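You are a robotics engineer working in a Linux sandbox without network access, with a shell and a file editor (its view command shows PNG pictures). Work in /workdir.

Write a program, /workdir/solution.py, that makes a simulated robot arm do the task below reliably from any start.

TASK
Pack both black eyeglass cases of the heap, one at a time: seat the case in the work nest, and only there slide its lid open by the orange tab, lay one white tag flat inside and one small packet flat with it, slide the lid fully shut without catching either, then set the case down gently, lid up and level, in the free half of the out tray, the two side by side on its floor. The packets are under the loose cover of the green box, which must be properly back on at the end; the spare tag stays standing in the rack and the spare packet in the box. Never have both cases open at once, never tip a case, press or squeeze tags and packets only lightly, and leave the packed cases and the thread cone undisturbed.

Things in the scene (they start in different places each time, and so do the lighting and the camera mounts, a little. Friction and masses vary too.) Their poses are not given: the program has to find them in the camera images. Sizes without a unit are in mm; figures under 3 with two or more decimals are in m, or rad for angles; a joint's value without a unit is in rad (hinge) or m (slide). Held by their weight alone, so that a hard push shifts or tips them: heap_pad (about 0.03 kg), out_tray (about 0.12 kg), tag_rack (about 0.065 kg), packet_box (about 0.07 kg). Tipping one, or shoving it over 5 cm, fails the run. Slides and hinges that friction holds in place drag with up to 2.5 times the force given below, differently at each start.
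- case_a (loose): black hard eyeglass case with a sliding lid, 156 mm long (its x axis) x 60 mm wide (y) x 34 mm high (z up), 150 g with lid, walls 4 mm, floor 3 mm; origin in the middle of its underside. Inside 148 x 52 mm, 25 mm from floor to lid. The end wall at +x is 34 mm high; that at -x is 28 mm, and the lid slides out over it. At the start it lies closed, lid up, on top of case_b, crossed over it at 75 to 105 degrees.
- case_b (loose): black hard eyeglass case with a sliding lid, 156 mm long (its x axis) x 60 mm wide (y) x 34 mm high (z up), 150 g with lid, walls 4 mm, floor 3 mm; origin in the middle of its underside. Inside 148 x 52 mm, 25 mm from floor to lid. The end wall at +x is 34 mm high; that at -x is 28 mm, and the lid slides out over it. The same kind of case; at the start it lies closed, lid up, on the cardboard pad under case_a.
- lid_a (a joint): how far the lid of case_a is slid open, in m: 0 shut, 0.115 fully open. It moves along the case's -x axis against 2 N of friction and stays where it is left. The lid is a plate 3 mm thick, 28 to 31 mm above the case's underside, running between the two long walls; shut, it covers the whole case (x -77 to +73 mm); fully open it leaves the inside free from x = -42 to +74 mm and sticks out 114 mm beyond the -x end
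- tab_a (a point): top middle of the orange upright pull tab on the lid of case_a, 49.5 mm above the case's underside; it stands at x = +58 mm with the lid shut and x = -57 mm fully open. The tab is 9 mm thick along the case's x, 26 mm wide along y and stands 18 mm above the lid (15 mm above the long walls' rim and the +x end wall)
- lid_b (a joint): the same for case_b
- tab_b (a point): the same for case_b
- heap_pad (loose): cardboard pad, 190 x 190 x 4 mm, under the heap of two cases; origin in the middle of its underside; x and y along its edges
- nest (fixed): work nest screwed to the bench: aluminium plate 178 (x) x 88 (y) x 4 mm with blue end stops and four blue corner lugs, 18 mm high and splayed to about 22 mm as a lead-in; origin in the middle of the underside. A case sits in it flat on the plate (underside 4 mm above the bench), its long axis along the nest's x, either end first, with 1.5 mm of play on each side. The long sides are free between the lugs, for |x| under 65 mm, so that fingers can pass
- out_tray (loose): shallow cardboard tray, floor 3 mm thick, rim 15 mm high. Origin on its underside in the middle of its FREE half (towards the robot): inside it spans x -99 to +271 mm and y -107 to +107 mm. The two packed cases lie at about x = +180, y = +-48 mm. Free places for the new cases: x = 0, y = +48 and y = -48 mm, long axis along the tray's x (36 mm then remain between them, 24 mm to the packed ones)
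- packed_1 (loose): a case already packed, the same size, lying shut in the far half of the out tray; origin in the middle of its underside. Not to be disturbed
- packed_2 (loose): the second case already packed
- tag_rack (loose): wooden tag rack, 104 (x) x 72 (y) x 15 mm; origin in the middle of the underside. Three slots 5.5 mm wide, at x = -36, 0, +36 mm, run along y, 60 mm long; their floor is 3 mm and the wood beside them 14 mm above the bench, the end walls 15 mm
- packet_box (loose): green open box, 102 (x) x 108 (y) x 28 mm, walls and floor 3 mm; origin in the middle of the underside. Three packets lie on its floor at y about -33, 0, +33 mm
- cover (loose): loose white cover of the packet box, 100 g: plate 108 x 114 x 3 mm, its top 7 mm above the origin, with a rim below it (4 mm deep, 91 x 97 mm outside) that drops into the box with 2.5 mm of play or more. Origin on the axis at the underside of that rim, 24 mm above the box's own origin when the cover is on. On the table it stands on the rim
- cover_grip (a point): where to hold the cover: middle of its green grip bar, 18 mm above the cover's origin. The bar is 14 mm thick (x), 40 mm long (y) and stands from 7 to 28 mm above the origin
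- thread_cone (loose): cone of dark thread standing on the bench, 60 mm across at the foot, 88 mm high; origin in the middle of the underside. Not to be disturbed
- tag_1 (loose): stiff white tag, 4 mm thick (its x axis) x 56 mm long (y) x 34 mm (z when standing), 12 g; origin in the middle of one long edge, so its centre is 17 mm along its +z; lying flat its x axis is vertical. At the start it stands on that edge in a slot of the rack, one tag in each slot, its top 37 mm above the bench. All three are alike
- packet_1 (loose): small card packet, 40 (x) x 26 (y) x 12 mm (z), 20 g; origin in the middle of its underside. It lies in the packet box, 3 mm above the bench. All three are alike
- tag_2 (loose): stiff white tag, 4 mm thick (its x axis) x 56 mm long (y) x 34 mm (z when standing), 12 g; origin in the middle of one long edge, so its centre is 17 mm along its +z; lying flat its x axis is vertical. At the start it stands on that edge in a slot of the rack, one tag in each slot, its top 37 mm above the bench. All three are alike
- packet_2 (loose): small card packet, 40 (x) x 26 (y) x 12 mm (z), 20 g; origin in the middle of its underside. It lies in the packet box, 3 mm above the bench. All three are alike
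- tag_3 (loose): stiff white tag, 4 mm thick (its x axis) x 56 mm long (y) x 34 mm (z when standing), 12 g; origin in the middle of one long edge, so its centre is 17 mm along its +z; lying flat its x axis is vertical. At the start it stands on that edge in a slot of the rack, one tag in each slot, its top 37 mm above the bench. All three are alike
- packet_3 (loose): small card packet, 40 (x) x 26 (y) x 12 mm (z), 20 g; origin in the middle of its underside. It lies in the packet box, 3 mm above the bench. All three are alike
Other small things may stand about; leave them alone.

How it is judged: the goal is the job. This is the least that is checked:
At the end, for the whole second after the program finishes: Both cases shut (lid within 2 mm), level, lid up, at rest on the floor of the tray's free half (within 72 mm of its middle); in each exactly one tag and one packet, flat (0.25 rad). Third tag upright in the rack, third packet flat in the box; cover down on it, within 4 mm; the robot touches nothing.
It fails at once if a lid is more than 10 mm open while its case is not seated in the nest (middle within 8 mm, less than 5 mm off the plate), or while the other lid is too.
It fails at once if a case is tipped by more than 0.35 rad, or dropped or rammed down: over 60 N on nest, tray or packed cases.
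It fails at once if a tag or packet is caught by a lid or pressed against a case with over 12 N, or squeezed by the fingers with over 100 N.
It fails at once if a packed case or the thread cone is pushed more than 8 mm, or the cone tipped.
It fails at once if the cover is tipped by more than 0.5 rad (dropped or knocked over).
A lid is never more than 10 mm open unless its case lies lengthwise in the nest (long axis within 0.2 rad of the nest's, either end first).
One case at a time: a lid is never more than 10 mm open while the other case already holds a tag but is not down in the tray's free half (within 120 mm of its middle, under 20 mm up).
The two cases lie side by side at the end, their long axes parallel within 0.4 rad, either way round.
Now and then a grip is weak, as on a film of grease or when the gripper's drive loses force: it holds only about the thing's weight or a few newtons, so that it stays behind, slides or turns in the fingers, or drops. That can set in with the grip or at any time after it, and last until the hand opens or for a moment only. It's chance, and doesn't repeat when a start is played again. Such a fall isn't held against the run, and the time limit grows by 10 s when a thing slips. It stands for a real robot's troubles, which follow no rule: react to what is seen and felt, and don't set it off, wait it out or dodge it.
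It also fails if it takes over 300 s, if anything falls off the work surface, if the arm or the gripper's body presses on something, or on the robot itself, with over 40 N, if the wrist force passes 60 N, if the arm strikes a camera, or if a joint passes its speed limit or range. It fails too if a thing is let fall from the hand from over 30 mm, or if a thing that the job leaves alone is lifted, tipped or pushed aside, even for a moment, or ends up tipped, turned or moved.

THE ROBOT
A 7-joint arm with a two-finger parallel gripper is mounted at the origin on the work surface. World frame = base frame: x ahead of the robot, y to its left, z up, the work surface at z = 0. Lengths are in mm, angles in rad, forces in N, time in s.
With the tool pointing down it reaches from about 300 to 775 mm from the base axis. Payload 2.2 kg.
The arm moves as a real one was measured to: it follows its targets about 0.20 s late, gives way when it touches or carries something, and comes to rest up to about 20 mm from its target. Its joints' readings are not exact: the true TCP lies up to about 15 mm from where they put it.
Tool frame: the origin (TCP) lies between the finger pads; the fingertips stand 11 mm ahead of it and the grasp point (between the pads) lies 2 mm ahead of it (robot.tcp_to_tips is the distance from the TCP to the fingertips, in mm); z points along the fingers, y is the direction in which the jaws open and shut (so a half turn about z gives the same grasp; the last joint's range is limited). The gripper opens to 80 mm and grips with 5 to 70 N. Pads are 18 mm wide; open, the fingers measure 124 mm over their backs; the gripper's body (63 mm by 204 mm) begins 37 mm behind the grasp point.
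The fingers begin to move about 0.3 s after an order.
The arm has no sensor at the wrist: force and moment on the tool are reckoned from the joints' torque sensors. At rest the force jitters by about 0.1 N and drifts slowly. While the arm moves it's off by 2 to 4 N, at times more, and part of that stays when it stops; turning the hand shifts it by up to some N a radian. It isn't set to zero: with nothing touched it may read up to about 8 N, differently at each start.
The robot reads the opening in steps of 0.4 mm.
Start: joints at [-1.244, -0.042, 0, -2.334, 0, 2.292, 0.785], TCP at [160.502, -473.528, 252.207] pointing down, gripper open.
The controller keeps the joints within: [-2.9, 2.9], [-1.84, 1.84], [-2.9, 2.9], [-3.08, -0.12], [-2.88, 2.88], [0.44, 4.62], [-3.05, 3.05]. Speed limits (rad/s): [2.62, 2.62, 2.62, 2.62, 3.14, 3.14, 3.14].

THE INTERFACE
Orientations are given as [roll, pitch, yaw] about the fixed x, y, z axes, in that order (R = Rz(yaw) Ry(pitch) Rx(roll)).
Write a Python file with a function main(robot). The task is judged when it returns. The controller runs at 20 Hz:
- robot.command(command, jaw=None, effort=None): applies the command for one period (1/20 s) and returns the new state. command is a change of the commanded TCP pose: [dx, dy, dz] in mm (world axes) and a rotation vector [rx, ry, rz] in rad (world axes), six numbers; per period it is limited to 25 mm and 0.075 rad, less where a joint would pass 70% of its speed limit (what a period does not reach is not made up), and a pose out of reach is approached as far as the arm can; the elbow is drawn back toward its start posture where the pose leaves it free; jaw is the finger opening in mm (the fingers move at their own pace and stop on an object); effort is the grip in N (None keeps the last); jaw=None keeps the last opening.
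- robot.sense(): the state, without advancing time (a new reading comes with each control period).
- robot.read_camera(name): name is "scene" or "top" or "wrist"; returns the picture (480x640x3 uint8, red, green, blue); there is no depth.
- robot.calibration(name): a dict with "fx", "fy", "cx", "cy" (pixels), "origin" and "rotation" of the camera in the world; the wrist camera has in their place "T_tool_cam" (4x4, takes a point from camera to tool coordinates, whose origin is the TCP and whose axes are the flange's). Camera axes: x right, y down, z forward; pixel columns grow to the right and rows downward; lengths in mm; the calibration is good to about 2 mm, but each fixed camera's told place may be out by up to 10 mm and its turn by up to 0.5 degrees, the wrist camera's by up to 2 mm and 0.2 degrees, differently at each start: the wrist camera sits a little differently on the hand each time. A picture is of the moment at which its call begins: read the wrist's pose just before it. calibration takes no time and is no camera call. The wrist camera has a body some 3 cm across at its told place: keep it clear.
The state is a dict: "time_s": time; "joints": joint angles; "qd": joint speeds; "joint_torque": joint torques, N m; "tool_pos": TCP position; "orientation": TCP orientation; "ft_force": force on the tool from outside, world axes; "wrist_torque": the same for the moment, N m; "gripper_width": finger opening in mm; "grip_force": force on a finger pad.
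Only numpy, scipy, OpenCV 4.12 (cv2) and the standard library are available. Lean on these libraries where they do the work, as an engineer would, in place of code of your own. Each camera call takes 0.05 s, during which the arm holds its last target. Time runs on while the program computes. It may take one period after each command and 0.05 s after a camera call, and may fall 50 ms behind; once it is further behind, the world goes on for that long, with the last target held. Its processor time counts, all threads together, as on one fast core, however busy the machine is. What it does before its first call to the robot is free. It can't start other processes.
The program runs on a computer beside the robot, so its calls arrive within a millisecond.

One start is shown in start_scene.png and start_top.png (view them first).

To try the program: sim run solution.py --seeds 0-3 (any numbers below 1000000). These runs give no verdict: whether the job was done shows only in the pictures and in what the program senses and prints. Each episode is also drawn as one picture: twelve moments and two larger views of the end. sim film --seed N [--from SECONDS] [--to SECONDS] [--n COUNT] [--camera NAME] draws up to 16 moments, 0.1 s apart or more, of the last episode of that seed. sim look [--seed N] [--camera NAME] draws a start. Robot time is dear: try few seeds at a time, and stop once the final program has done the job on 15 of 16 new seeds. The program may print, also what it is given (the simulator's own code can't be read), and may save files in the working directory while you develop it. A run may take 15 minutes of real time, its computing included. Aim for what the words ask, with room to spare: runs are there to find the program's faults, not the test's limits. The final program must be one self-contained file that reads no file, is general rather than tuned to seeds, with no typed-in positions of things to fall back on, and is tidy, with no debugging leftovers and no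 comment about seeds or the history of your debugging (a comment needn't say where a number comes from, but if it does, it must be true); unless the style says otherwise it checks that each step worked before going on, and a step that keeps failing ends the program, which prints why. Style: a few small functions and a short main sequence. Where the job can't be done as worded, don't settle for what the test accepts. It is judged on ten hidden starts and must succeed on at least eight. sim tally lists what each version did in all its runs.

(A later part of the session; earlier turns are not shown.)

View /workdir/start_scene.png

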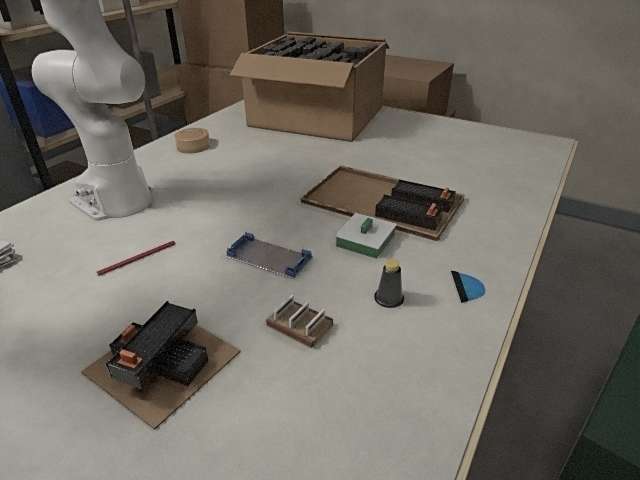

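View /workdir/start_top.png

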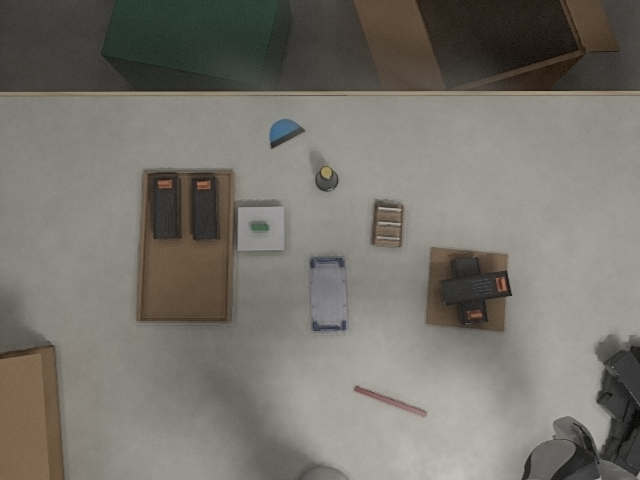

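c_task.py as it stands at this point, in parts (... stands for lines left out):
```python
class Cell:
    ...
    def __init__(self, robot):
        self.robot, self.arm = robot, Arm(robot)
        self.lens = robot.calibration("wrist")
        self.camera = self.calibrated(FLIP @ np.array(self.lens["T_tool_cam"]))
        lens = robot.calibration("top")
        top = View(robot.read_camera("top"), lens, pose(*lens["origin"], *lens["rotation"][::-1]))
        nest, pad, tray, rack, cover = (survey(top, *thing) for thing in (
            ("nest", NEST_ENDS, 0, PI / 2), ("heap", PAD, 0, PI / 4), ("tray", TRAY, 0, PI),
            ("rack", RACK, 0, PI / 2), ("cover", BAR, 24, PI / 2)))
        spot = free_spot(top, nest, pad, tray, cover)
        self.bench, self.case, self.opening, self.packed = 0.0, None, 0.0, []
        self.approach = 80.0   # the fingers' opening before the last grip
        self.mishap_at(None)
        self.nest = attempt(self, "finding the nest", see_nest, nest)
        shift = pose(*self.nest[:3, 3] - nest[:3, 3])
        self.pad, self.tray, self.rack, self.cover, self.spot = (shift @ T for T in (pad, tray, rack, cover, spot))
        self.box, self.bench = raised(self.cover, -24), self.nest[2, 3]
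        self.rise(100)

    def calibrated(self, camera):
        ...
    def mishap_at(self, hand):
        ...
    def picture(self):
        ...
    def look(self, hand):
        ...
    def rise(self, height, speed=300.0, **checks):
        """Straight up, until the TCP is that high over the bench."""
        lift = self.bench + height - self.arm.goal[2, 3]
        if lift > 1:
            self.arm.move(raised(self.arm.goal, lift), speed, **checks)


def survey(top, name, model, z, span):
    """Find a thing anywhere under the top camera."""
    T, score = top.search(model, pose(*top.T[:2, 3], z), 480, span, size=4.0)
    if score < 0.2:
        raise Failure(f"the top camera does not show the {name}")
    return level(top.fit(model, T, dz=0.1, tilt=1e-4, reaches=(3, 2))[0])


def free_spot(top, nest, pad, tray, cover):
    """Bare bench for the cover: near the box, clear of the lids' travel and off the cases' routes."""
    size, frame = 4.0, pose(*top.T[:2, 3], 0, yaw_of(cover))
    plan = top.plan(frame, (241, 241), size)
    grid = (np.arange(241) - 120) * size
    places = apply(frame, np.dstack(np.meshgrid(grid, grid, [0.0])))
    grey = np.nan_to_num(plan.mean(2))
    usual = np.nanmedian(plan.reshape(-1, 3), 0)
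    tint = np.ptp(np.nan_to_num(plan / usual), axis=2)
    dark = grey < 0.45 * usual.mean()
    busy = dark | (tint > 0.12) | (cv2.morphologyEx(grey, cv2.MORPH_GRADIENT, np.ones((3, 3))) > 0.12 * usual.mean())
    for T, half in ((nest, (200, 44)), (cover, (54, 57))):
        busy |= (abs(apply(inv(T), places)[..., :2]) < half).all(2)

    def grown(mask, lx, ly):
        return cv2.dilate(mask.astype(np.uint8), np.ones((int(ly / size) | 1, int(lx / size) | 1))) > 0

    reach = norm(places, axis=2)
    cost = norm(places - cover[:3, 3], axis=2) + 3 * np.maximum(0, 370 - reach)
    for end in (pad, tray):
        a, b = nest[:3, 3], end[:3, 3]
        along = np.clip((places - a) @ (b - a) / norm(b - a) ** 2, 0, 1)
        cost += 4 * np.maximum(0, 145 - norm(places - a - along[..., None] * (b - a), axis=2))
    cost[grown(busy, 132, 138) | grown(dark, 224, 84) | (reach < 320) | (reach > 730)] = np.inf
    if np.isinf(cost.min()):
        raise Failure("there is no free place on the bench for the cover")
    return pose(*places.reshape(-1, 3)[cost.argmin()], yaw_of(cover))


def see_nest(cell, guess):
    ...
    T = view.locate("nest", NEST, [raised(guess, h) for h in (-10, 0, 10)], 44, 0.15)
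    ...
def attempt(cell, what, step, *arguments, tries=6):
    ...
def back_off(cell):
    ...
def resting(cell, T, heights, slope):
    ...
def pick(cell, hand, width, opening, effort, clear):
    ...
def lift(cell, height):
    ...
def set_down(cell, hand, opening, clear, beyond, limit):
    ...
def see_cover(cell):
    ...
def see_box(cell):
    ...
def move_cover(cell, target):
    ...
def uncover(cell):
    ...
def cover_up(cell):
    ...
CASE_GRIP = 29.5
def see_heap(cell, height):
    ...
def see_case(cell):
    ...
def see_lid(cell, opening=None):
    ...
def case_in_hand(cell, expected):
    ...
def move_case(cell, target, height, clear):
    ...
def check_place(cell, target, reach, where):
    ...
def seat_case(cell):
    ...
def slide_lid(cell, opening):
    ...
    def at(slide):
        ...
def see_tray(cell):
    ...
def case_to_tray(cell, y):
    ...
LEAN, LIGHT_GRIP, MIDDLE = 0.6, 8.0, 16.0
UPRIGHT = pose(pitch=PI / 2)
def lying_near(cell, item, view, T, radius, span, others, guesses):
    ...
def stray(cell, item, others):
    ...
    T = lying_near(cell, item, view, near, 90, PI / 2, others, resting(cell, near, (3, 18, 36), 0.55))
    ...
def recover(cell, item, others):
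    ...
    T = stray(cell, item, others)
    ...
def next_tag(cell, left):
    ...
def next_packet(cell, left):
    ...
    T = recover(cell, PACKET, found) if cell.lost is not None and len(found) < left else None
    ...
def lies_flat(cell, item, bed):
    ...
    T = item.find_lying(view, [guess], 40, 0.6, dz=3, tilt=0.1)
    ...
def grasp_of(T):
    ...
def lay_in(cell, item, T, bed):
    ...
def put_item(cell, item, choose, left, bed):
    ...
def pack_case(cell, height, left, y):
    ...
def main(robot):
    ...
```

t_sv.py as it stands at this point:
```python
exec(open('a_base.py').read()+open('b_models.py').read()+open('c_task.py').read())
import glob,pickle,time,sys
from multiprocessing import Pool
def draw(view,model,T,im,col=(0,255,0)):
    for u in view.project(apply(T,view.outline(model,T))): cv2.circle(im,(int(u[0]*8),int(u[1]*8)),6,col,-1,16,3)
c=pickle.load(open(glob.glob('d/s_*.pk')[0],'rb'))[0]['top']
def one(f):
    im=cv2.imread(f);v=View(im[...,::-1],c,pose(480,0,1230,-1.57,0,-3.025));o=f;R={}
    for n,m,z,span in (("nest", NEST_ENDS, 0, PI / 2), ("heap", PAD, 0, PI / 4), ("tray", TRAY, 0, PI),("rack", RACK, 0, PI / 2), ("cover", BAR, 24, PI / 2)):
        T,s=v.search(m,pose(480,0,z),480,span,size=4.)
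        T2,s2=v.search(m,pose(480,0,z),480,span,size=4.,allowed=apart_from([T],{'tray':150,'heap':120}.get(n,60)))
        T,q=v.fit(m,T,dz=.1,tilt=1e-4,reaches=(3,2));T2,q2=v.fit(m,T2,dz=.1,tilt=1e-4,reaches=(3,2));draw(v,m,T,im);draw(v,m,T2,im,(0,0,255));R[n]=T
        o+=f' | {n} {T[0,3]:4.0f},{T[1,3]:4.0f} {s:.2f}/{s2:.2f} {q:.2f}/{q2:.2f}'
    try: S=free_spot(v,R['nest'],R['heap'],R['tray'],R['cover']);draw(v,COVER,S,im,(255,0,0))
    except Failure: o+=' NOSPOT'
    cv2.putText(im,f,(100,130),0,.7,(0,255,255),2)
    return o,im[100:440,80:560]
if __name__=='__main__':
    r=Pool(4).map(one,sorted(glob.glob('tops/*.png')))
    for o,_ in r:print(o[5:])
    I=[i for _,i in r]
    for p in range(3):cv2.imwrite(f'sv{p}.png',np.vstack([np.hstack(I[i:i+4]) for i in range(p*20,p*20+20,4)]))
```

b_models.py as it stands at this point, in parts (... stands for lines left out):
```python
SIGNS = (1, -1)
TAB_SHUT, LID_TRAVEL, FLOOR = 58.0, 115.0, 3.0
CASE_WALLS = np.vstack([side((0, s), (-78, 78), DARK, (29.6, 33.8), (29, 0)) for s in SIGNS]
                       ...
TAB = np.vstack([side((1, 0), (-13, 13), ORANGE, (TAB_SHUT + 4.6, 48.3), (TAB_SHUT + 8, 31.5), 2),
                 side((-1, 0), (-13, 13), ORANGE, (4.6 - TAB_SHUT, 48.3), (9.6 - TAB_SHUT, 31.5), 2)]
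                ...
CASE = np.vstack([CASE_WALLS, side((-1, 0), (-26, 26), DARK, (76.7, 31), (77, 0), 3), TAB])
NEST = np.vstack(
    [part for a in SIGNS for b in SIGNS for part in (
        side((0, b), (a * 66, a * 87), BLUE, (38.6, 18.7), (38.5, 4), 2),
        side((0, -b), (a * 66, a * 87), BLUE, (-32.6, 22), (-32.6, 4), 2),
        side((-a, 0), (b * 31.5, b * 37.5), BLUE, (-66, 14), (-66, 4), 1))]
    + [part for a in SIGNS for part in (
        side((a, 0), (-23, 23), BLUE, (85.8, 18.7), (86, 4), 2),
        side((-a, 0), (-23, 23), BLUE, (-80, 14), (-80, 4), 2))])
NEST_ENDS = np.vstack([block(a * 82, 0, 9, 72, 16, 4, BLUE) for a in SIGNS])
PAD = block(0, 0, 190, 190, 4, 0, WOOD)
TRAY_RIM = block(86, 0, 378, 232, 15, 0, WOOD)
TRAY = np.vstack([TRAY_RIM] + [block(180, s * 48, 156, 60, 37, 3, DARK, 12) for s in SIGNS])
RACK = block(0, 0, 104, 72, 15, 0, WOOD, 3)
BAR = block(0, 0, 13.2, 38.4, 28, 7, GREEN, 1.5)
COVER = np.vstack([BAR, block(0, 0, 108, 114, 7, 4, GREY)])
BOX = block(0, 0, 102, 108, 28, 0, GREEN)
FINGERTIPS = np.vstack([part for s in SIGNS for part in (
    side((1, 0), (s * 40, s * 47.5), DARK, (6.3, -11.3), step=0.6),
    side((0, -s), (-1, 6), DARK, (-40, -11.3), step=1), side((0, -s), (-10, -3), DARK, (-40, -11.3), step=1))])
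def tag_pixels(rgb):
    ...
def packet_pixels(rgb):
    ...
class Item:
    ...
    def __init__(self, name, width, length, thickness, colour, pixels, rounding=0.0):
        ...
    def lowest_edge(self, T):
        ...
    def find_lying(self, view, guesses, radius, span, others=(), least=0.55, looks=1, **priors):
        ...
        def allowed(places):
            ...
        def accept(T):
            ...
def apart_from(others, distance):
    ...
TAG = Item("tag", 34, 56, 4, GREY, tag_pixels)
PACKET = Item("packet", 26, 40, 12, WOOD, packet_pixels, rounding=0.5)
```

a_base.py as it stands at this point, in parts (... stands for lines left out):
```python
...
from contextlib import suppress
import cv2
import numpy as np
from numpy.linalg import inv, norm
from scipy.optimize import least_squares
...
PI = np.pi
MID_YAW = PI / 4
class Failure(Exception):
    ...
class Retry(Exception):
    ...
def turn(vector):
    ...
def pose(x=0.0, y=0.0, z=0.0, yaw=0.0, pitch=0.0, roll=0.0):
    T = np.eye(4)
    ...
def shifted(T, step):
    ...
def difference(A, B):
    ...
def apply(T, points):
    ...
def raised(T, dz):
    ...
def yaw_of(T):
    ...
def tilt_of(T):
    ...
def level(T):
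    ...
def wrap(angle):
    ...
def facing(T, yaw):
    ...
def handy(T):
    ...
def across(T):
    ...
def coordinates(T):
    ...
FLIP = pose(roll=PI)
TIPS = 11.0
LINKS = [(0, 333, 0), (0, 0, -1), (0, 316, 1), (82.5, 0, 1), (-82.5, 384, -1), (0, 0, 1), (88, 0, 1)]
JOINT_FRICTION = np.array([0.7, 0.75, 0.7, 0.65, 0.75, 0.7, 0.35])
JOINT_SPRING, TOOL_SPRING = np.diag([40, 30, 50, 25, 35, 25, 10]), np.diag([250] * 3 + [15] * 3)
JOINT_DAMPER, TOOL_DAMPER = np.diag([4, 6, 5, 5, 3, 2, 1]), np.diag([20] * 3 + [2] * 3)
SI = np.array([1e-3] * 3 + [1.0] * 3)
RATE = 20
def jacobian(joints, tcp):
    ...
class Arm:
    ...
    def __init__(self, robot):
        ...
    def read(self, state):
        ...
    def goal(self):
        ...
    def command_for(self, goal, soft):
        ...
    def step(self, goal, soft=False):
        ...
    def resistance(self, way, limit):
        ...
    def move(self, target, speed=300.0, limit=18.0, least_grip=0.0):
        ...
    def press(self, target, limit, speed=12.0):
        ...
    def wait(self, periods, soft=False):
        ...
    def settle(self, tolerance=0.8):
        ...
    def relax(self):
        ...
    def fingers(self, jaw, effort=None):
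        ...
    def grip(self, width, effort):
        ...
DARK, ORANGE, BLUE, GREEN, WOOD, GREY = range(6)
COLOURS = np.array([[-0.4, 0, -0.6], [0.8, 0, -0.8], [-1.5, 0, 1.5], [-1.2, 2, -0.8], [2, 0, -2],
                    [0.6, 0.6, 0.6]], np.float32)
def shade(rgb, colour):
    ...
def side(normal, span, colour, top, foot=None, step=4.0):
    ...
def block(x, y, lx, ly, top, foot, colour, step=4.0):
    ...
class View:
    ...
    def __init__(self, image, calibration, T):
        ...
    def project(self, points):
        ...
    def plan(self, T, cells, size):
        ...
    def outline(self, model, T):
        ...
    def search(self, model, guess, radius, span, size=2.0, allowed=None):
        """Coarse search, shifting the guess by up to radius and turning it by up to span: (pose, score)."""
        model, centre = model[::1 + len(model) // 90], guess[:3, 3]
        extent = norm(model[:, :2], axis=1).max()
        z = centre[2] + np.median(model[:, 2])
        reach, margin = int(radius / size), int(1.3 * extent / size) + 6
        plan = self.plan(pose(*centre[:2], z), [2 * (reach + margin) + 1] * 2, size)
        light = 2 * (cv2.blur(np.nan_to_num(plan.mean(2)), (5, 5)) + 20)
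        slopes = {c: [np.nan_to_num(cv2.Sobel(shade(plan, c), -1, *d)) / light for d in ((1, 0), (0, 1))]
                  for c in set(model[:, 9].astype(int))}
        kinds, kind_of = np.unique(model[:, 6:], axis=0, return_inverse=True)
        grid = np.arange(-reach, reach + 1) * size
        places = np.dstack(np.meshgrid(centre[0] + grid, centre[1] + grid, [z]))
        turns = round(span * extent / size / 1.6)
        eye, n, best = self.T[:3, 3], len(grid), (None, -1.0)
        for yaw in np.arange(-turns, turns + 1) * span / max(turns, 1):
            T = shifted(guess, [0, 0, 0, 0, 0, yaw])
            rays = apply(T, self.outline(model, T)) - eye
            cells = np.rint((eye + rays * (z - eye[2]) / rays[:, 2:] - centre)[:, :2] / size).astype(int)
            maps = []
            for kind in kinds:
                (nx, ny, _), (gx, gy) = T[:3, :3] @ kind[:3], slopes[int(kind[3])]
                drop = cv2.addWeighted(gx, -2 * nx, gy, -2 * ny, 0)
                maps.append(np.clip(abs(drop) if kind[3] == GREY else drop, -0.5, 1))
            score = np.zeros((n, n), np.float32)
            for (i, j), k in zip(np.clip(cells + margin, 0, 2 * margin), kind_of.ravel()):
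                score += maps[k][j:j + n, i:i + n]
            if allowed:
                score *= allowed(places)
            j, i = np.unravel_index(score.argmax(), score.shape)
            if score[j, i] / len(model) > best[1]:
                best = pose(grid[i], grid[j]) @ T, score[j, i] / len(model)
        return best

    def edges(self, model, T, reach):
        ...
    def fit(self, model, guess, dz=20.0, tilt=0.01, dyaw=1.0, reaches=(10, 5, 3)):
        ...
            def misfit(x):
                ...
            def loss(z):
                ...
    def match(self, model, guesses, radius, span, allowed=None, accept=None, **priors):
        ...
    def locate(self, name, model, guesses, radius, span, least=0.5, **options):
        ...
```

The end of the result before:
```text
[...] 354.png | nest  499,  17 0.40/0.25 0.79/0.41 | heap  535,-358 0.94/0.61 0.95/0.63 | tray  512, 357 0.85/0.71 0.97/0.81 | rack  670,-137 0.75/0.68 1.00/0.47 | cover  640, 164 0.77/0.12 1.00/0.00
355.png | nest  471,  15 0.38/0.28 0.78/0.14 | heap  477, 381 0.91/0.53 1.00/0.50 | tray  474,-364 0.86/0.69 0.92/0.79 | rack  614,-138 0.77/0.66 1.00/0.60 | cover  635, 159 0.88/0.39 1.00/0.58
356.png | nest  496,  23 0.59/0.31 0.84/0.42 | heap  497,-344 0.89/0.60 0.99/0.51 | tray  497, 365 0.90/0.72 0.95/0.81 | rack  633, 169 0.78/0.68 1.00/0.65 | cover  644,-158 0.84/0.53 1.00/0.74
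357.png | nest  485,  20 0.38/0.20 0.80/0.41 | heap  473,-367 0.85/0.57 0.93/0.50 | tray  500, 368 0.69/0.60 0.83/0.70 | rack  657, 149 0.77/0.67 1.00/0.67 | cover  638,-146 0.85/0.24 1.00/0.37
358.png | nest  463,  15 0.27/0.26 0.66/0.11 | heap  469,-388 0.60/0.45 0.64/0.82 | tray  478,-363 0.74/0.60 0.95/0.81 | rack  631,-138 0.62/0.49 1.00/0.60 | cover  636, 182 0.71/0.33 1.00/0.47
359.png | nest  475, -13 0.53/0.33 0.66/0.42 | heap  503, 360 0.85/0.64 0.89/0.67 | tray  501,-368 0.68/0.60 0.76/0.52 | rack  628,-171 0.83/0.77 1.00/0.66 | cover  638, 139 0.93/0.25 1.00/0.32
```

```bash
cd /workdir && python3 - <<'E'
s=open('c_task.py').read()
a=s.index('def survey');b=s.index('def free_spot')
s=s[:a]+'''def survey(top, name, model, z, span, taken=()):
    """Find a thing anywhere under the top camera, away from the taken places: the best of a few candidates."""
    tried, merits = [], []

    def untried(places):
        return apart_from(taken, 125)(places) & apart_from(tried, 40)(places)

    for _ in range(3):
        T, score = top.search(model, pose(*top.T[:2, 3], z), 480, span, size=4.0, allowed=untried)
        T, share = top.fit(model, T, dz=0.1, tilt=1e-4, reaches=(3, 2))
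        tried.append(level(T))
        merits.append(score * share)
    note("   survey", name, np.round(merits, 2))
    if max(merits) < 0.1:
        raise Failure(f"the top camera does not show the {name}")
    return tried[np.argmax(merits)]


'''+s[b:]
old=s[s.index('        nest, pad, tray, rack, cover = (survey'):s.index('        spot = free_spot')]
s=s.replace(old,'''        pad, tray = survey(top, "heap", PAD, 0, PI / 4), survey(top, "tray", TRAY, 0, PI)
        nest, rack, cover = (survey(top, name, model, z, PI / 2, [pad, tray]) for name, model, z in (
            ("nest", NEST_ROUGH, 0), ("rack", RACK, 0), ("cover", BAR, 24)))
''')
open('c_task.py','w').write(s)
s=open('b_models.py').read()
s=s.replace('NEST_ENDS = np.vstack([block(a * 82, 0, 9, 72, 16, 4, BLUE) for a in SIGNS])','''NEST_ROUGH = np.vstack([block(s * 82, 0, 9, 72, 16, 4, BLUE) for s in SIGNS]
                       + [side((0, s), (-62, 62), GREY, (44, 4), step=8) for s in SIGNS])''')
open('b_models.py','w').write(s)
E
cat > t_sv.py <<'E'
exec(open('a_base.py').read()+open('b_models.py').read()+open('c_task.py').read())
import glob,pickle,time,sys
from multiprocessing import Pool
def draw(view,model,T,im,col=(0,255,0)):
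    for u in view.project(apply(T,view.outline(model,T))): cv2.circle(im,(int(u[0]*8),int(u[1]*8)),6,col,-1,16,3)
c=pickle.load(open(glob.glob('d/s_*.pk')[0],'rb'))[0]['top'];O=[]
note=lambda *a:O.append(a[-1])
def one(f):
    im=cv2.imread(f);v=View(im[...,::-1],c,pose(480,0,1230,-1.57,0,-3.025));o=f;R={};t=time.time()
    for n,m,z,span in ( ("heap", PAD, 0, PI / 4), ("tray", TRAY, 0, PI),("nest", NEST_ROUGH, 0, PI / 2),("rack", RACK, 0, PI / 2), ("cover", BAR, 24, PI / 2)):
        T=survey(v,n,m,z,span,[R['heap'],R['tray']] if len(R)>1 else ());draw(v,m,T,im);R[n]=T
        o+=f' | {n} {T[0,3]:4.0f},{T[1,3]:4.0f},{yaw_of(T):5.2f} '+'/'.join('%.2f'%x for x in O[-1])
    try: S=free_spot(v,R['nest'],R['heap'],R['tray'],R['cover']);draw(v,COVER,S,im,(255,0,0))
    except Failure: o+=' NOSPOT'
    cv2.putText(im,f,(100,130),0,.7,(0,255,255),2)
    return o+' %.1f'%(time.time()-t),im[100:440,80:560]
if __name__=='__main__':
    r=Pool(4).map(one,sorted(glob.glob('tops/*.png')))
    for o,_ in r:print(o[5:])
    I=[i for _,i in r]
    for p in range(3):cv2.imwrite(f'sv{p}.png',np.vstack([np.hstack(I[i:i+4]) for i in range(p*20,p*20+20,4)]))
E
python3 t_sv.py
```

```text
100.png | heap  502, 383,-0.07 0.64/0.19/0.23 | tray  524,-337, 0.08 0.71/0.49/0.26 | nest  499,  22,-0.00 0.29/0.04/0.04 | rack  627, 182,-0.06 0.70/0.18/0.21 | cover  648,-144,-0.11 0.91/0.20/0.13 8.3
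300.png | heap  524,-360,-0.04 0.84/0.29/0.29 | tray  513, 345, 0.05 0.65/0.45/0.16 | nest  496, -18, 0.17 0.28/0.00/0.00 | rack  659, 152, 0.19 0.68/0.35/0.25 | cover  642,-156,-0.14 0.72/0.18/0.11 9.2
301.png | heap  498,-348, 0.11 0.92/0.33/0.33 | tray  471, 363,-0.05 0.88/0.61/0.28 | nest  463,  -8,-0.02 0.36/0.00/0.06 | rack  619,-138,-0.03 0.95/0.34/0.27 | cover  626, 167,-0.02 0.93/0.33/0.22 9.1
302.png | heap  492,-357, 0.04 0.81/0.29/0.27 | tray  490, 390, 0.06 0.71/0.50/0.27 | nest  483,  26,-0.02 0.42/0.00/0.00 | rack  642,-133, 0.19 0.86/0.30/0.30 | cover  641, 172, 0.09 0.95/0.00/0.00 9.6
303.png | heap  533,-350,-0.04 0.87/0.42/0.40 | tray  511, 384, 0.06 0.73/0.54/0.25 | nest  511,  12,-0.13 0.45/0.05/0.05 | rack  665, 181, 0.08 0.86/0.27/0.18 | cover  659,-128, 0.11 0.97/0.18/0.18 8.5
304.png | heap  501, 371, 0.04 0.72/0.36/0.32 | tray  504,-362,-0.05 0.70/0.49/0.24 | nest  496, -11, 0.01 0.35/0.00/0.00 | rack  642,-171, 0.09 0.72/0.23/0.26 | cover  639, 166,-0.03 0.79/0.16/0.10 9.2
305.png | heap  482,-338,-0.02 0.90/0.28/0.28 | tray  522, 392,-0.02 0.84/0.49/0.27 | nest  503,  24,-0.05 0.45/0.07/0.06 | rack  661, 162,-0.09 0.93/0.33/0.27 | cover  632,-152, 0.06 0.96/0.31/0.22 9.2
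306.png | heap  530,-355, 0.09 0.87/0.27/0.25 | tray  490, 352,-0.04 0.66/0.49/0.20 | nest  487,  -1, 0.04 0.33/0.00/0.00 | rack  648,-170, 0.19 0.89/0.20/0.19 | cover  642, 167, 0.14 0.84/0.23/0.15 9.4
307.png | heap  476, 357, 0.11 0.80/0.28/0.28 | tray  487,-391, 0.08 0.70/0.47/0.24 | nest  467,   2, 0.01 0.34/0.06/0.06 | rack  641,-154,-0.12 0.82/0.33/0.23 | cover  625, 139, 0.08 0.82/0.25/0.13 8.4
308.png | heap  504,-374,-0.00 0.90/0.28/0.24 | tray  519, 373, 0.05 0.69/0.47/0.25 | nest  500,   9, 0.00 0.37/0.05/0.05 | rack  659,-158, 0.19 0.79/0.22/0.30 | cover  658, 156,-0.15 0.92/0.36/0.23 9.1
309.png | heap  500, 375, 0.04 0.84/0.35/0.33 | tray  509,-328,-0.02 0.60/0.41/0.22 | nest  514,  38, 0.03 0.34/0.12/0.04 | rack  664,-126,-0.16 0.88/0.35/0.30 | cover  658, 171, 0.12 0.94/0.39/0.20 9.1
310.png | heap  512, 362, 0.04 0.80/0.27/0.27 | tray  509,-388, 0.03 0.45/0.28/0.16 | nest  490,  -7,-0.00 0.41/0.09/0.07 | rack  658, 138, 0.01 0.85/0.31/0.17 | cover  655,-177,-0.02 0.90/0.40/0.20 9.3
311.png | heap  476, 360, 0.03 0.73/0.32/0.32 | tray  471,-357,-0.06 0.75/0.57/0.25 | nest  463,  -9,-0.03 0.40/0.05/0.04 | rack  632,-148,-0.05 0.80/0.22/0.18 | cover  636, 155, 0.05 0.78/0.23/0.13 7.9
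312.png | heap  517, 376,-0.11 0.91/0.30/0.31 | tray  504,-354,-0.00 0.97/0.63/0.28 | nest  502,   5, 0.03 0.42/0.00/0.00 | rack  638,-140, 0.02 0.87/0.37/0.27 | cover  641, 172, 0.03 0.96/0.07/0.00 9.1
313.png | heap  483, 384,-0.01 0.84/0.28/0.27 | tray  489,-344, 0.04 0.82/0.59/0.25 | nest  482,  25,-0.00 0.46/0.08/0.08 | rack  625,-142, 0.01 0.90/0.33/0.32 | cover  633, 167,-0.05 0.91/0.29/0.20 9.1
314.png | heap  508,-357, 0.03 0.85/0.29/0.25 | tray  516, 375,-0.00 0.76/0.53/0.25 | nest  488,   5, 0.06 0.33/0.00/0.00 | rack  642, 164,-0.15 0.87/0.31/0.25 | cover  645,-157, 0.12 0.90/0.28/0.17 8.8
315.png | heap  503, 366, 0.05 0.95/0.29/0.29 | tray  507,-366, 0.03 0.81/0.61/0.26 | nest  486,   3, 0.20 0.31/0.00/0.00 | rack  644,-153, 0.06 0.83/0.25/0.23 | cover  632, 141,-0.13 0.88/0.06/0.00 9.5
316.png | heap  513, 365,-0.00 0.78/0.30/0.29 | tray  481,-332, 0.06 0.72/0.46/0.20 | nest  486,  28,-0.02 0.47/0.00/0.04 | rack  625,-130,-0.17 0.88/0.26/0.20 | cover  645, 168,-0.05 0.96/0.21/0.13 9.5
317.png | heap  488,-344, 0.06 0.84/0.33/0.31 | tray  512, 366,-0.02 0.66/0.45/0.21 | nest  479,   9, 0.02 0.39/0.02/0.02 | rack  639, 160,-0.07 0.74/0.31/0.23 | cover  640,-144, 0.03 0.85/0.18/0.12 9.5
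318.png | heap  516, 361,-0.05 0.77/0.30/0.25 | tray  519,-375, 0.02 0.64/0.40/0.23 | nest  513,  -9,-0.02 0.24/0.00/0.00 | rack  649, 158,-0.14 0.83/0.30/0.21 | cover  649,-163, 0.01 0.85/0.16/0.08 9.4
319.png | heap  482,-357,-0.05 0.84/0.30/0.30 | tray  480, 378, 0.02 0.81/0.56/0.30 | nest  472,   8,-0.16 0.39/0.08/0.05 | rack  631, 172, 0.03 0.79/0.29/0.29 | cover  637,-155,-0.15 0.94/0.44/0.22 9.4
320.png | heap  475,-366,-0.00 0.91/0.33/0.33 | tray  509, 364, 0.02 0.70/0.46/0.26 | nest  467,  -1,-0.02 0.49/0.04/0.04 | rack  636, 156, 0.16 0.86/0.33/0.23 | cover  620,-155,-0.12 0.87/0.13/0.11 9.4
321.png | heap  474,-329, 0.02 0.91/0.30/0.29 | tray  499, 404,-0.07 0.66/0.45/0.28 | nest  464,  21,-0.03 0.26/0.00/0.04 | rack  635, 178,-0.13 0.86/0.32/0.26 | cover  612,-149, 0.11 0.91/0.31/0.25 9.2
322.png | heap  495,-358,-0.04 0.86/0.26/0.22 | tray  483, 379, 0.01 0.67/0.50/0.00 | nest  464,  26, 0.18 0.20/0.03/0.03 | rack  627, 180,-0.18 0.79/0.30/0.14 | cover  621,-152, 0.09 0.81/0.20/0.13 9.4
323.png | heap  505,-367, 0.04 0.84/0.27/0.27 | tray  516, 366, 0.06 0.78/0.56/0.27 | nest  523,  -5, 0.01 0.45/0.00/0.03 | rack  670,-156,-0.17 0.81/0.30/0.22 | cover  651, 138, 0.02 0.96/0.39/0.22 9.9
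324.png | heap  526,-360,-0.01 0.80/0.32/0.29 | tray  497, 343, 0.08 0.61/0.35/0.17 | nest  495, -22, 0.17 0.43/0.00/0.00 | rack  653, 150, 0.01 0.90/0.26/0.25 | cover  644,-160,-0.09 0.94/0.29/0.18 9.8
325.png | heap  486, 356, 0.04 0.80/0.27/0.26 | tray  487,-385,-0.00 0.68/0.46/0.22 | nest  483,   9, 0.13 0.34/0.00/0.03 | rack  646,-170, 0.19 0.85/0.16/0.26 | cover  639, 147, 0.15 0.81/0.26/0.16 9.4
326.png | heap  470, 377, 0.11 0.81/0.33/0.32 | tray  503,-333, 0.04 0.46/0.33/0.19 | nest  495,  15,-0.09 0.38/0.00/0.03 | rack  631,-128, 0.15 0.80/0.21/0.23 | cover  629, 186, 0.14 0.90/0.29/0.10 9.4
327.png | heap  485, 370,-0.05 0.75/0.31/0.29 | tray  503,-350, 0.04 0.67/0.42/0.18 | nest  478,   4,-0.03 0.36/0.00/0.03 | rack  622, 182, 0.20 0.78/0.22/0.31 | cover  633,-133,-0.13 0.92/0.23/0.12 9.8
328.png | heap  531, 358, 0.02 0.89/0.27/0.26 | tray  518,-367, 0.05 0.60/0.38/0.21 | nest  507,   3, 0.05 0.51/0.06/0.06 | rack  654, 149, 0.09 0.91/0.28/0.26 | cover  641,-162, 0.05 0.93/0.30/0.19 9.6
329.png | heap  493,-332, 0.10 0.56/0.24/0.24 | tray  483, 366, 0.07 0.75/0.51/0.27 | nest  491,  23,-0.11 0.29/0.00/0.00 | rack  622,-150, 0.01 0.76/0.33/0.22 | cover  638, 175,-0.05 0.87/0.19/0.12 9.1
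330.png | heap  533, 373,-0.06 0.88/0.36/0.34 | tray  519,-384,-0.06 0.59/0.42/0.23 | nest  496,   2,-0.01 0.40/0.07/0.04 | rack  646, 154, 0.01 0.80/0.25/0.24 | cover  642,-159, 0.05 0.98/0.33/0.22 9.5
331.png | heap  522,-345,-0.01 0.75/0.32/0.32 | tray  489, 364, 0.06 0.69/0.41/0.33 | nest  491,  17, 0.17 0.47/0.11/0.00 | rack  644,-126, 0.23 0.79/0.32/0.30 | cover  649, 167,-0.09 0.91/0.19/0.16 9.6
332.png | heap  471, 368, 0.04 0.81/0.33/0.29 | tray  479,-367,-0.03 0.72/0.56/0.24 | nest  480,  20,-0.00 0.38/0.04/0.04 | rack  621,-147,-0.07 0.79/0.26/0.21 | cover  628, 166, 0.08 0.85/0.07/0.00 10.0
333.png | heap  503,-374, 0.04 0.75/0.30/0.29 | tray  517, 359,-0.01 0.77/0.56/0.25 | nest  473,  -2,-0.08 0.30/0.00/0.00 | rack  630, 148,-0.21 0.85/0.33/0.25 | cover  644,-176,-0.02 0.72/0.16/0.11 9.3
334.png | heap  487, 348,-0.05 0.76/0.24/0.25 | tray  475,-378, 0.06 0.82/0.54/0.25 | nest  485,   3,-0.11 0.35/0.00/0.06 | rack  613,-175, 0.10 0.83/0.30/0.21 | cover  634, 134,-0.05 0.84/0.00/0.00 9.3
335.png | heap  517,-352, 0.00 0.78/0.33/0.32 | tray  484, 368,-0.00 0.77/0.57/0.29 | nest  494,  -2, 0.06 0.48/0.00/0.00 | rack  632, 171, 0.17 0.86/0.36/0.31 | cover  636,-152,-0.07 0.98/0.38/0.22 9.1
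336.png | heap  516,-369,-0.06 0.83/0.32/0.28 | tray  511, 341,-0.03 0.68/0.49/0.23 | nest  492, -15, 0.00 0.59/0.00/0.00 | rack  645,-170, 0.20 0.96/0.34/0.26 | cover  650, 156,-0.03 0.95/0.15/0.15 9.7
337.png | heap  491,-348, 0.07 0.94/0.29/0.27 | tray  480, 370, 0.05 0.90/0.62/0.28 | nest  479,   2, 0.04 0.38/0.06/0.06 | rack  630,-146,-0.09 0.82/0.32/0.38 | cover  623, 176,-0.14 0.86/0.05/0.00 9.5
338.png | heap  507,-345,-0.01 0.83/0.38/0.36 | tray  525, 395,-0.08 0.74/0.56/0.26 | nest  497,  31, 0.01 0.36/0.00/0.00 | rack  639, 163,-0.06 0.85/0.30/0.22 | cover  637,-130, 0.10 0.87/0.00/0.00 9.5
339.png | heap  500,-350, 0.06 0.76/0.45/0.36 | tray  509, 374, 0.00 0.55/0.39/0.20 | nest  503,   7, 0.14 0.42/0.05/0.02 | rack  650, 154, 0.03 0.79/0.19/0.20 | cover  641,-150, 0.07 0.89/0.16/0.18 9.8
340.png | heap  527, 387, 0.03 0.77/0.27/0.25 | tray  524,-337,-0.08 0.82/0.55/0.27 | nest  499,  16,-0.07 0.31/0.04/0.04 | rack  644, 175, 0.15 0.72/0.30/0.24 | cover  647,-132,-0.16 0.84/0.17/0.08 9.6
341.png | heap  491,-372, 0.06 0.78/0.20/0.27 | tray  521, 357, 0.05 0.76/0.51/0.28 | nest  513,  -4, 0.19 0.26/0.00/0.00 | rack  647, 138,-0.05 0.71/0.24/0.13 | cover  647,-149,-0.14 0.67/0.12/0.00 9.6
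342.png | heap  483, 385,-0.07 0.81/0.20/0.31 | tray  487,-320,-0.07 0.53/0.31/0.18 | nest  460,  21, 0.04 0.55/0.00/0.00 | rack  629, 176,-0.17 0.89/0.31/0.29 | cover  627,-140,-0.12 0.90/0.07/0.00 9.7
343.png | heap  491, 351,-0.07 0.81/0.28/0.26 | tray  488,-367,-0.03 0.81/0.57/0.27 | nest  463,   9,-0.04 0.46/0.08/0.05 | rack  629,-156, 0.07 0.91/0.32/0.29 | cover  622, 166, 0.07 0.97/0.39/0.22 10.0
344.png | heap  494, 375,-0.05 0.76/0.33/0.30 | tray  488,-336,-0.06 0.80/0.54/0.29 | nest  461,  21,-0.04 0.24/0.04/0.04 | rack  614, 172, 0.07 0.81/0.24/0.22 | cover  617,-136,-0.03 0.82/0.05/0.00 9.6
345.png | heap  508,-319,-0.06 0.86/0.39/0.38 | tray  505, 390, 0.04 0.71/0.47/0.27 | nest  491,  13,-0.02 0.33/0.00/0.03 | rack  637, 178, 0.16 0.90/0.30/0.22 | cover  632,-136, 0.01 0.91/0.31/0.18 9.8
346.png | heap  522, 368,-0.10 0.65/0.31/0.27 | tray  506,-353, 0.02 0.75/0.51/0.24 | nest  501,   7, 0.05 0.31/0.05/0.00 | rack  662,-147,-0.00 0.70/0.30/0.23 | cover  671, 165,-0.08 0.80/0.20/0.15 9.6
347.png | heap  502, 370,-0.05 0.81/0.38/0.34 | tray  530,-349,-0.04 0.89/0.59/0.29 | nest  506, -17,-0.02 0.43/0.04/0.04 | rack  662,-147,-0.16 0.86/0.32/0.23 | cover  652, 160,-0.01 0.90/0.19/0.08 9.3
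348.png | heap  518,-396, 0.01 0.64/0.39/0.36 | tray  503, 358, 0.05 0.79/0.58/0.29 | nest  512, -23,-0.02 0.33/0.00/0.00 | rack  648, 157, 0.00 0.84/0.33/0.22 | cover  643,-180,-0.16 0.93/0.20/0.12 9.1
349.png | heap  491, 367,-0.07 0.82/0.37/0.35 | tray  492,-371, 0.04 0.76/0.47/0.29 | nest  479,  -4,-0.03 0.29/0.00/0.06 | rack  635, 147,-0.17 0.88/0.30/0.20 | cover  627,-156,-0.10 0.93/0.22/0.00 9.4
350.png | heap  507,-341, 0.01 0.92/0.33/0.31 | tray  528, 372,-0.09 0.79/0.60/0.26 | nest  499,  10,-0.17 0.44/0.05/0.05 | rack  648,-143,-0.21 0.83/0.30/0.31 | cover  658, 161, 0.08 0.98/0.41/0.23 9.1
351.png | heap  486, 354, 0.01 0.75/0.42/0.40 | tray  484,-388, 0.04 0.84/0.55/0.29 | nest  481,  -3, 0.06 0.23/0.05/0.05 | rack  610,-151,-0.03 0.81/0.31/0.25 | cover  613, 140, 0.10 0.86/0.25/0.15 9.6
352.png | heap  497,-383, 0.03 0.69/0.28/0.22 | tray  478, 351, 0.02 0.79/0.55/0.26 | nest  481,  -3,-0.04 0.26/0.06/0.06 | rack  620,-175, 0.09 0.93/0.25/0.23 | cover  619, 136, 0.01 0.87/0.23/0.14 9.6
353.png | heap  521, 346, 0.06 0.67/0.29/0.28 | tray  535,-373, 0.06 0.84/0.59/0.27 | nest  495,   0,-0.07 0.41/0.00/0.07 | rack  663, 149, 0.20 0.84/0.31/0.25 | cover  648,-163, 0.01 0.90/0.40/0.18 9.2
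354.png | heap  535,-358, 0.12 0.89/0.38/0.39 | tray  512, 357, 0.05 0.83/0.58/0.30 | nest  499,   8, 0.01 0.37/0.00/0.00 | rack  670,-137, 0.17 0.75/0.25/0.29 | cover  640, 164, 0.14 0.77/0.00/0.00 8.9
355.png | heap  477, 381,-0.02 0.91/0.27/0.26 | tray  474,-364,-0.06 0.78/0.55/0.27 | nest  471,  19, 0.07 0.33/0.07/0.05 | rack  614,-138,-0.10 0.77/0.23/0.28 | cover  635, 159,-0.01 0.88/0.23/0.13 9.6
356.png | heap  497,-344,-0.05 0.88/0.31/0.30 | tray  497, 365,-0.06 0.85/0.58/0.29 | nest  496,  21,-0.11 0.47/0.09/0.07 | rack  633, 169, 0.16 0.78/0.34/0.27 | cover  644,-158,-0.15 0.84/0.39/0.20 9.4
357.png | heap  473,-367, 0.07 0.79/0.29/0.24 | tray  500, 368,-0.08 0.57/0.42/0.19 | nest  485,  20,-0.03 0.35/0.02/0.02 | rack  657, 149, 0.09 0.77/0.20/0.19 | cover  638,-146,-0.18 0.85/0.09/0.00 9.4
358.png | heap  469,-388, 0.00 0.38/0.29/0.37 | tray  478,-363, 0.01 0.70/0.48/0.23 | nest  463,  19, 0.03 0.23/0.00/0.04 | rack  631,-138, 0.17 0.62/0.30/0.17 | cover  636, 182, 0.05 0.71/0.15/0.13 8.6
359.png | heap  503, 360, 0.07 0.76/0.43/0.40 | tray  501,-368,-0.03 0.52/0.32/0.25 | nest  475,  -7,-0.02 0.39/0.07/0.07 | rack  628,-171,-0.07 0.83/0.22/0.19 | cover  638, 139,-0.08 0.93/0.08/0.00 9.3
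```

```bash
cd /workdir && python3 - <<'E'
s=open('a_base.py').read()
s=s.replace('''        places = np.dstack(np.meshgrid(centre[0] + grid, centre[1] + grid, [z]))
''','''        mask = allowed(np.dstack(np.meshgrid(centre[0] + grid, centre[1] + grid, [z]))) if allowed else 1
''').replace('''            if allowed:
                score *= allowed(places)
''','''            score *= mask
''')
open('a_base.py','w').write(s)
s=open('c_task.py').read()
a=s.index('def survey');b=s.index('def free_spot')
s=s[:a]+'''def survey(top, name, model, z, span, taken=()):
    """Find a thing anywhere under the top camera, away from the places that are taken."""
    T, score = top.search(model, pose(*top.T[:2, 3], z), 480, span, size=4.0, allowed=apart_from(taken, 125))
    note("   survey", name, round(score, 2))
    if score < 0.2:
        raise Failure(f"the top camera does not show the {name}")
    return level(top.fit(model, T, dz=0.1, tilt=1e-4, reaches=(3, 2))[0])


'''+s[b:]
s=s.replace('''        pad, tray = survey(top, "heap", PAD, 0, PI / 4), survey(top, "tray", TRAY, 0, PI)
''','''        tray = survey(top, "tray", TRAY, 0, PI)
        pad = survey(top, "heap", PAD, 0, PI / 4, [tray])
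''')
open('c_task.py','w').write(s)
s=open('t_sv.py').read()
s=s.replace('( ("heap", PAD, 0, PI / 4), ("tray", TRAY, 0, PI),','( ("tray", TRAY, 0, PI),("heap", PAD, 0, PI / 4), ')
s=s.replace("""T=survey(v,n,m,z,span,[R['heap'],R['tray']] if len(R)>1 else ());""","""tk=list(R.values())[:2];t0=time.time();T=survey(v,n,m,z,span,tk);t+=-(time.time()-t0);t0=time.time();s2=v.search(m,pose(480,0,z),480,span,size=4.,allowed=apart_from(tk+[T],125))[1];""")
s=s.replace("""+'/'.join('%.2f'%x for x in O[-1])""","+'%.2f/%.2f'%(O[-1],s2)")
open('t_sv.py','w').write(s)
E
python3 t_sv.py > sv.txt; python3 - <<'E'
import re,numpy as np
r=np.array([[float(x) for m in re.findall(r'(-?\d+),\s*(-?\d+),\s*(-?[\d.]+) ([\d.]+)/([\d.]+)',l) for x in m] for l in open('/workdir/sv.txt')]).reshape(-1,5,5)
for i,n in enumerate('tray heap nest rack cover'.split()):
    a=r[:,i];print(n,'x',a[:,0].min(),a[:,0].max(),'|y|',abs(a[:,1]).min(),abs(a[:,1]).max(),'yaw',abs(a[:,2]).max(),'score min',a[:,3].min(),'margin',np.sort(a[:,3]-a[:,4])[:5].round(2))
E
grep -c NOSPOT sv.txt
```

View /workdir/sv2.png

```text
tray x 471.0 535.0 |y| 320.0 404.0 yaw 0.09 score min 0.67 margin [0.07 0.08 0.08 0.09 0.09]
heap x 470.0 535.0 |y| 319.0 396.0 yaw 0.12 score min 0.45 margin [0.13 0.36 0.37 0.39 0.4 ]
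nest x 460.0 523.0 |y| 0.0 38.0 yaw 0.2 score min 0.32 margin [0.03 0.04 0.04 0.06 0.07]
rack x 610.0 670.0 |y| 126.0 182.0 yaw 0.23 score min 0.62 margin [0.13 0.19 0.2  0.23 0.23]
cover x 612.0 671.0 |y| 128.0 186.0 yaw 0.18 score min 0.67 margin [0.31 0.32 0.33 0.36 0.36]
0
```

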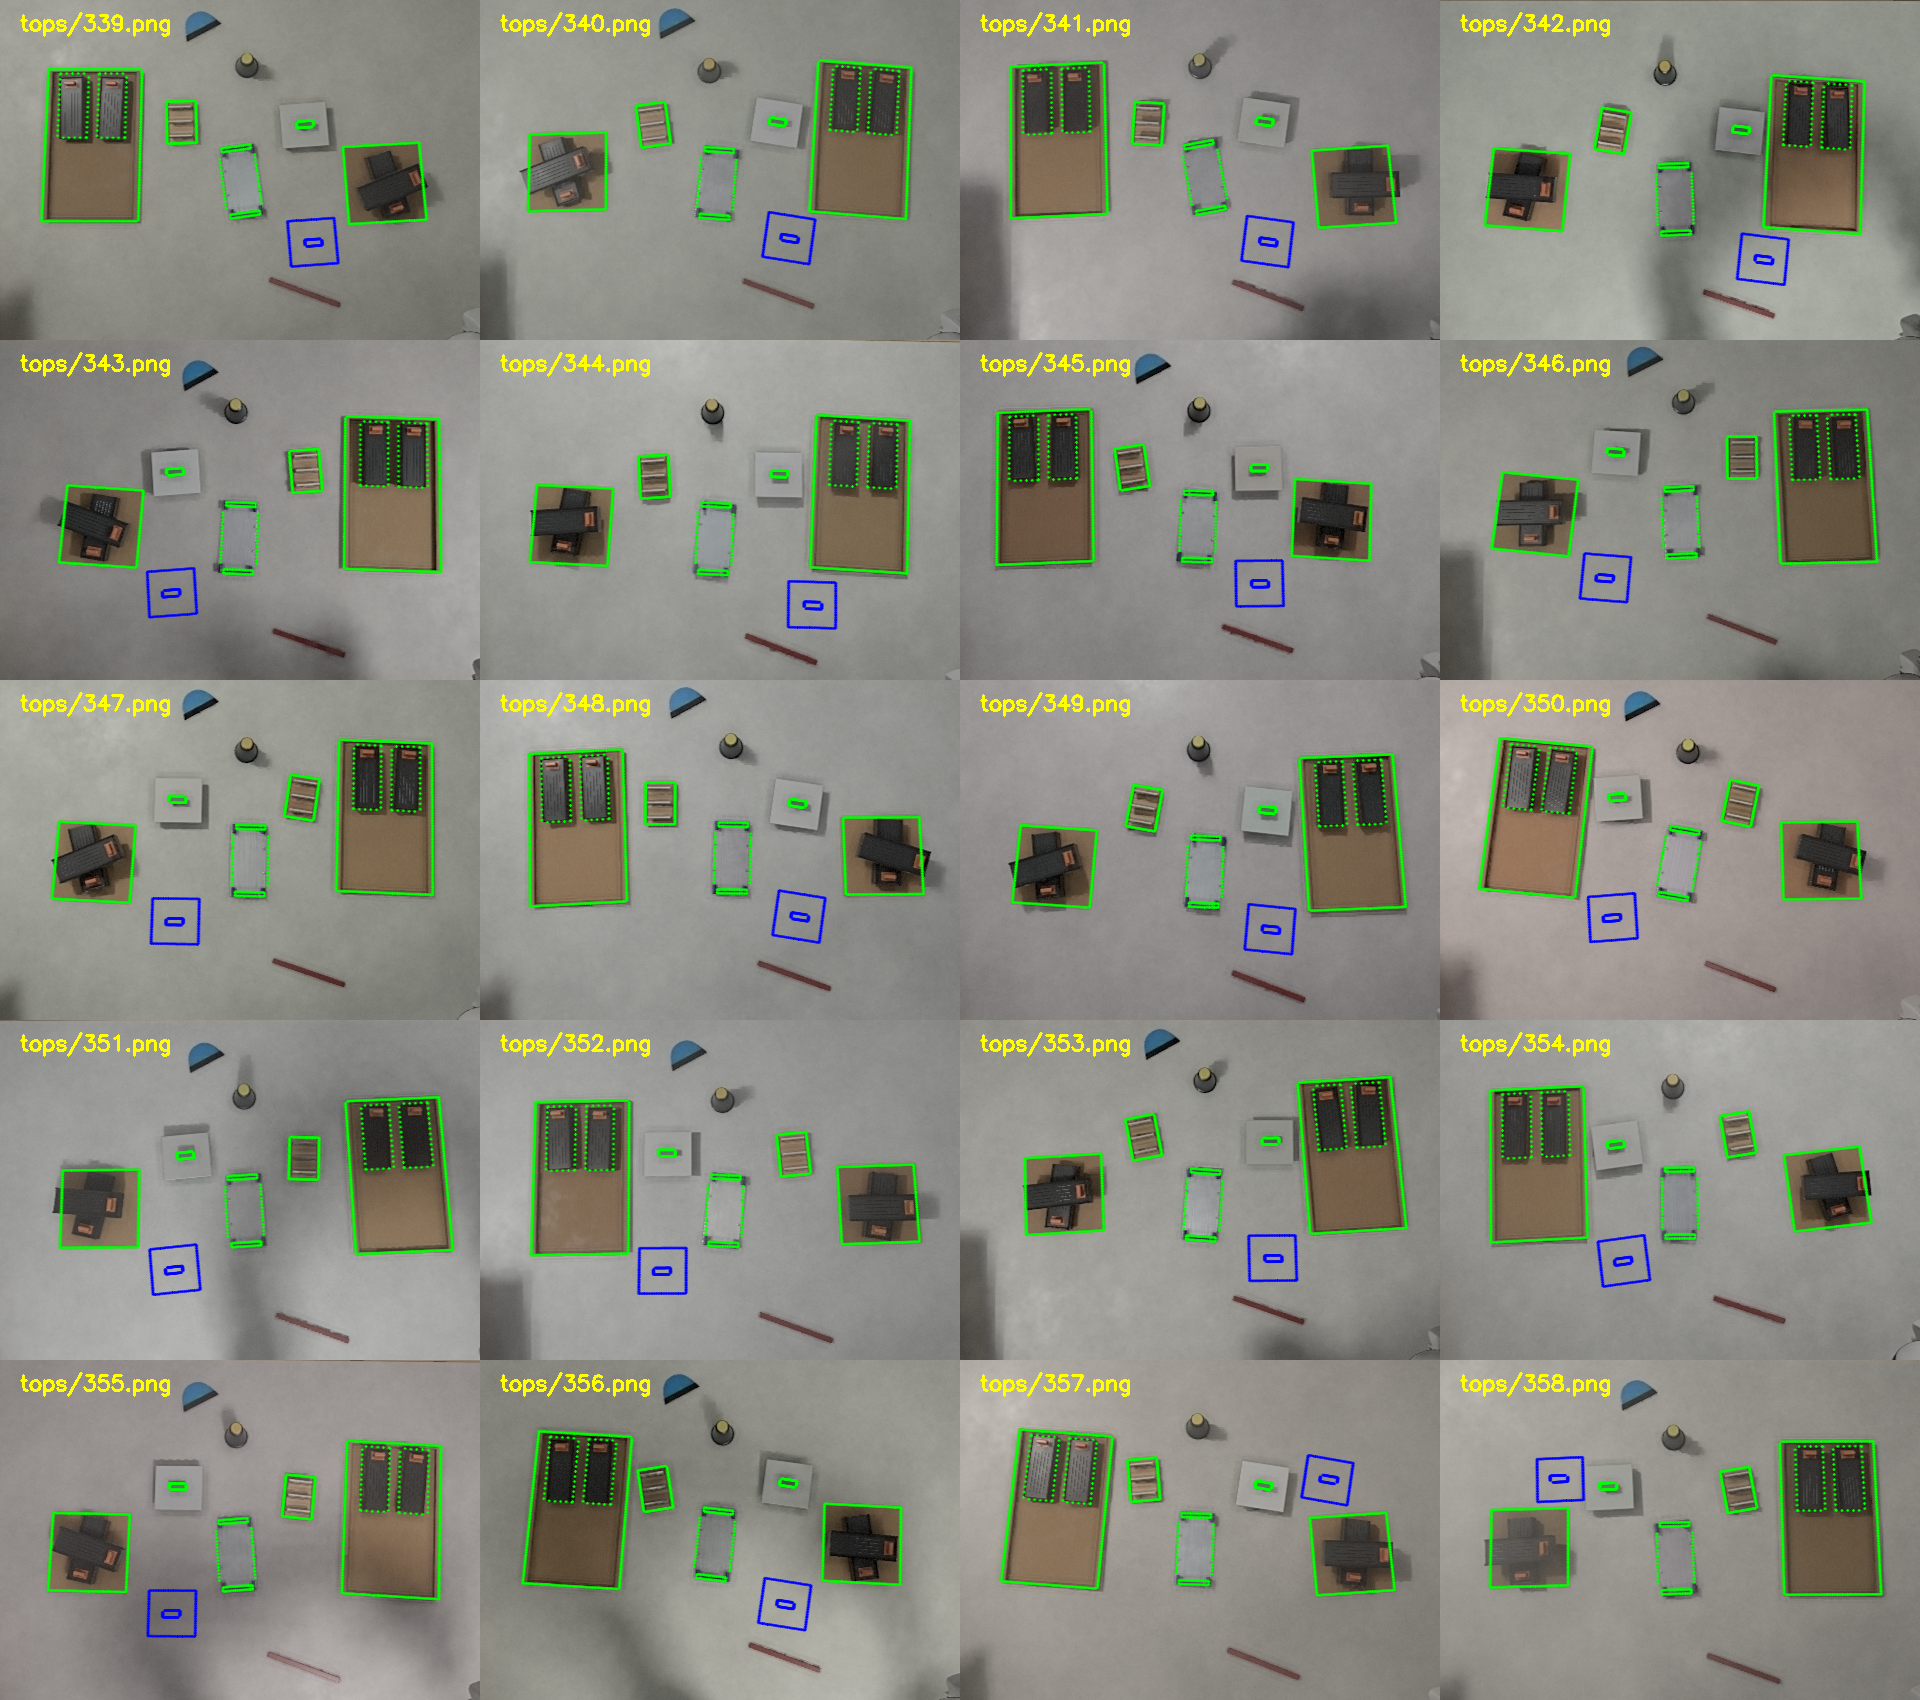

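```bash
cd /workdir && python3 - <<'E'
s=open('c_task.py').read()
s=s.replace('''    """Find a thing anywhere under the top camera, away from the places that are taken."""
    T, score = top.search(model, pose(*top.T[:2, 3], z), 480, span, size=4.0, allowed=apart_from(taken, 125))
''','''    """Find a thing with the top camera: anywhere in the arm's reach, away from the places that are taken."""
    def allowed(places):
        return apart_from(taken, 125)(places) & (norm(places, axis=2) < 750)

    T, score = top.search(model, pose(*top.T[:2, 3], z), 480, span, size=4.0, allowed=allowed)
''')
open('c_task.py','w').write(s)
s=open('t_sv.py').read()
s=s.replace("allowed=apart_from(tk+[T],125))","allowed=lambda p:apart_from(tk+[T],125)(p)&(norm(p,axis=2)<750))")
open('t_sv.py','w').write(s)
E
python3 t_sv.py > sv.txt; python3 - <<'E'
import re,numpy as np
r=np.array([[float(x) for m in re.findall(r'(-?\d+),\s*(-?\d+),\s*(-?[\d.]+) ([\d.]+)/([\d.]+)',l) for x in m] for l in open('/workdir/sv.txt')]).reshape(-1,5,5)
for i,n in enumerate('tray heap nest rack cover'.split()):
    a=r[:,i];print(n,'reach',np.hypot(a[:,0],a[:,1]).max(),'score min',a[:,3].min(),'margin',np.sort(a[:,3]-a[:,4])[:5].round(2))
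E
```

```text
tray reach 657.0007610345668 score min 0.67 margin [0.1  0.11 0.11 0.12 0.14]
heap reach 653.8333120910864 score min 0.45 margin [0.13 0.36 0.37 0.4  0.42]
nest reach 523.0239000275226 score min 0.32 margin [0.03 0.04 0.07 0.07 0.08]
rack reach 689.1922808621698 score min 0.62 margin [0.27 0.35 0.36 0.36 0.36]
cover reach 690.989146079734 score min 0.67 margin [0.66 0.66 0.68 0.7  0.7 ]
```

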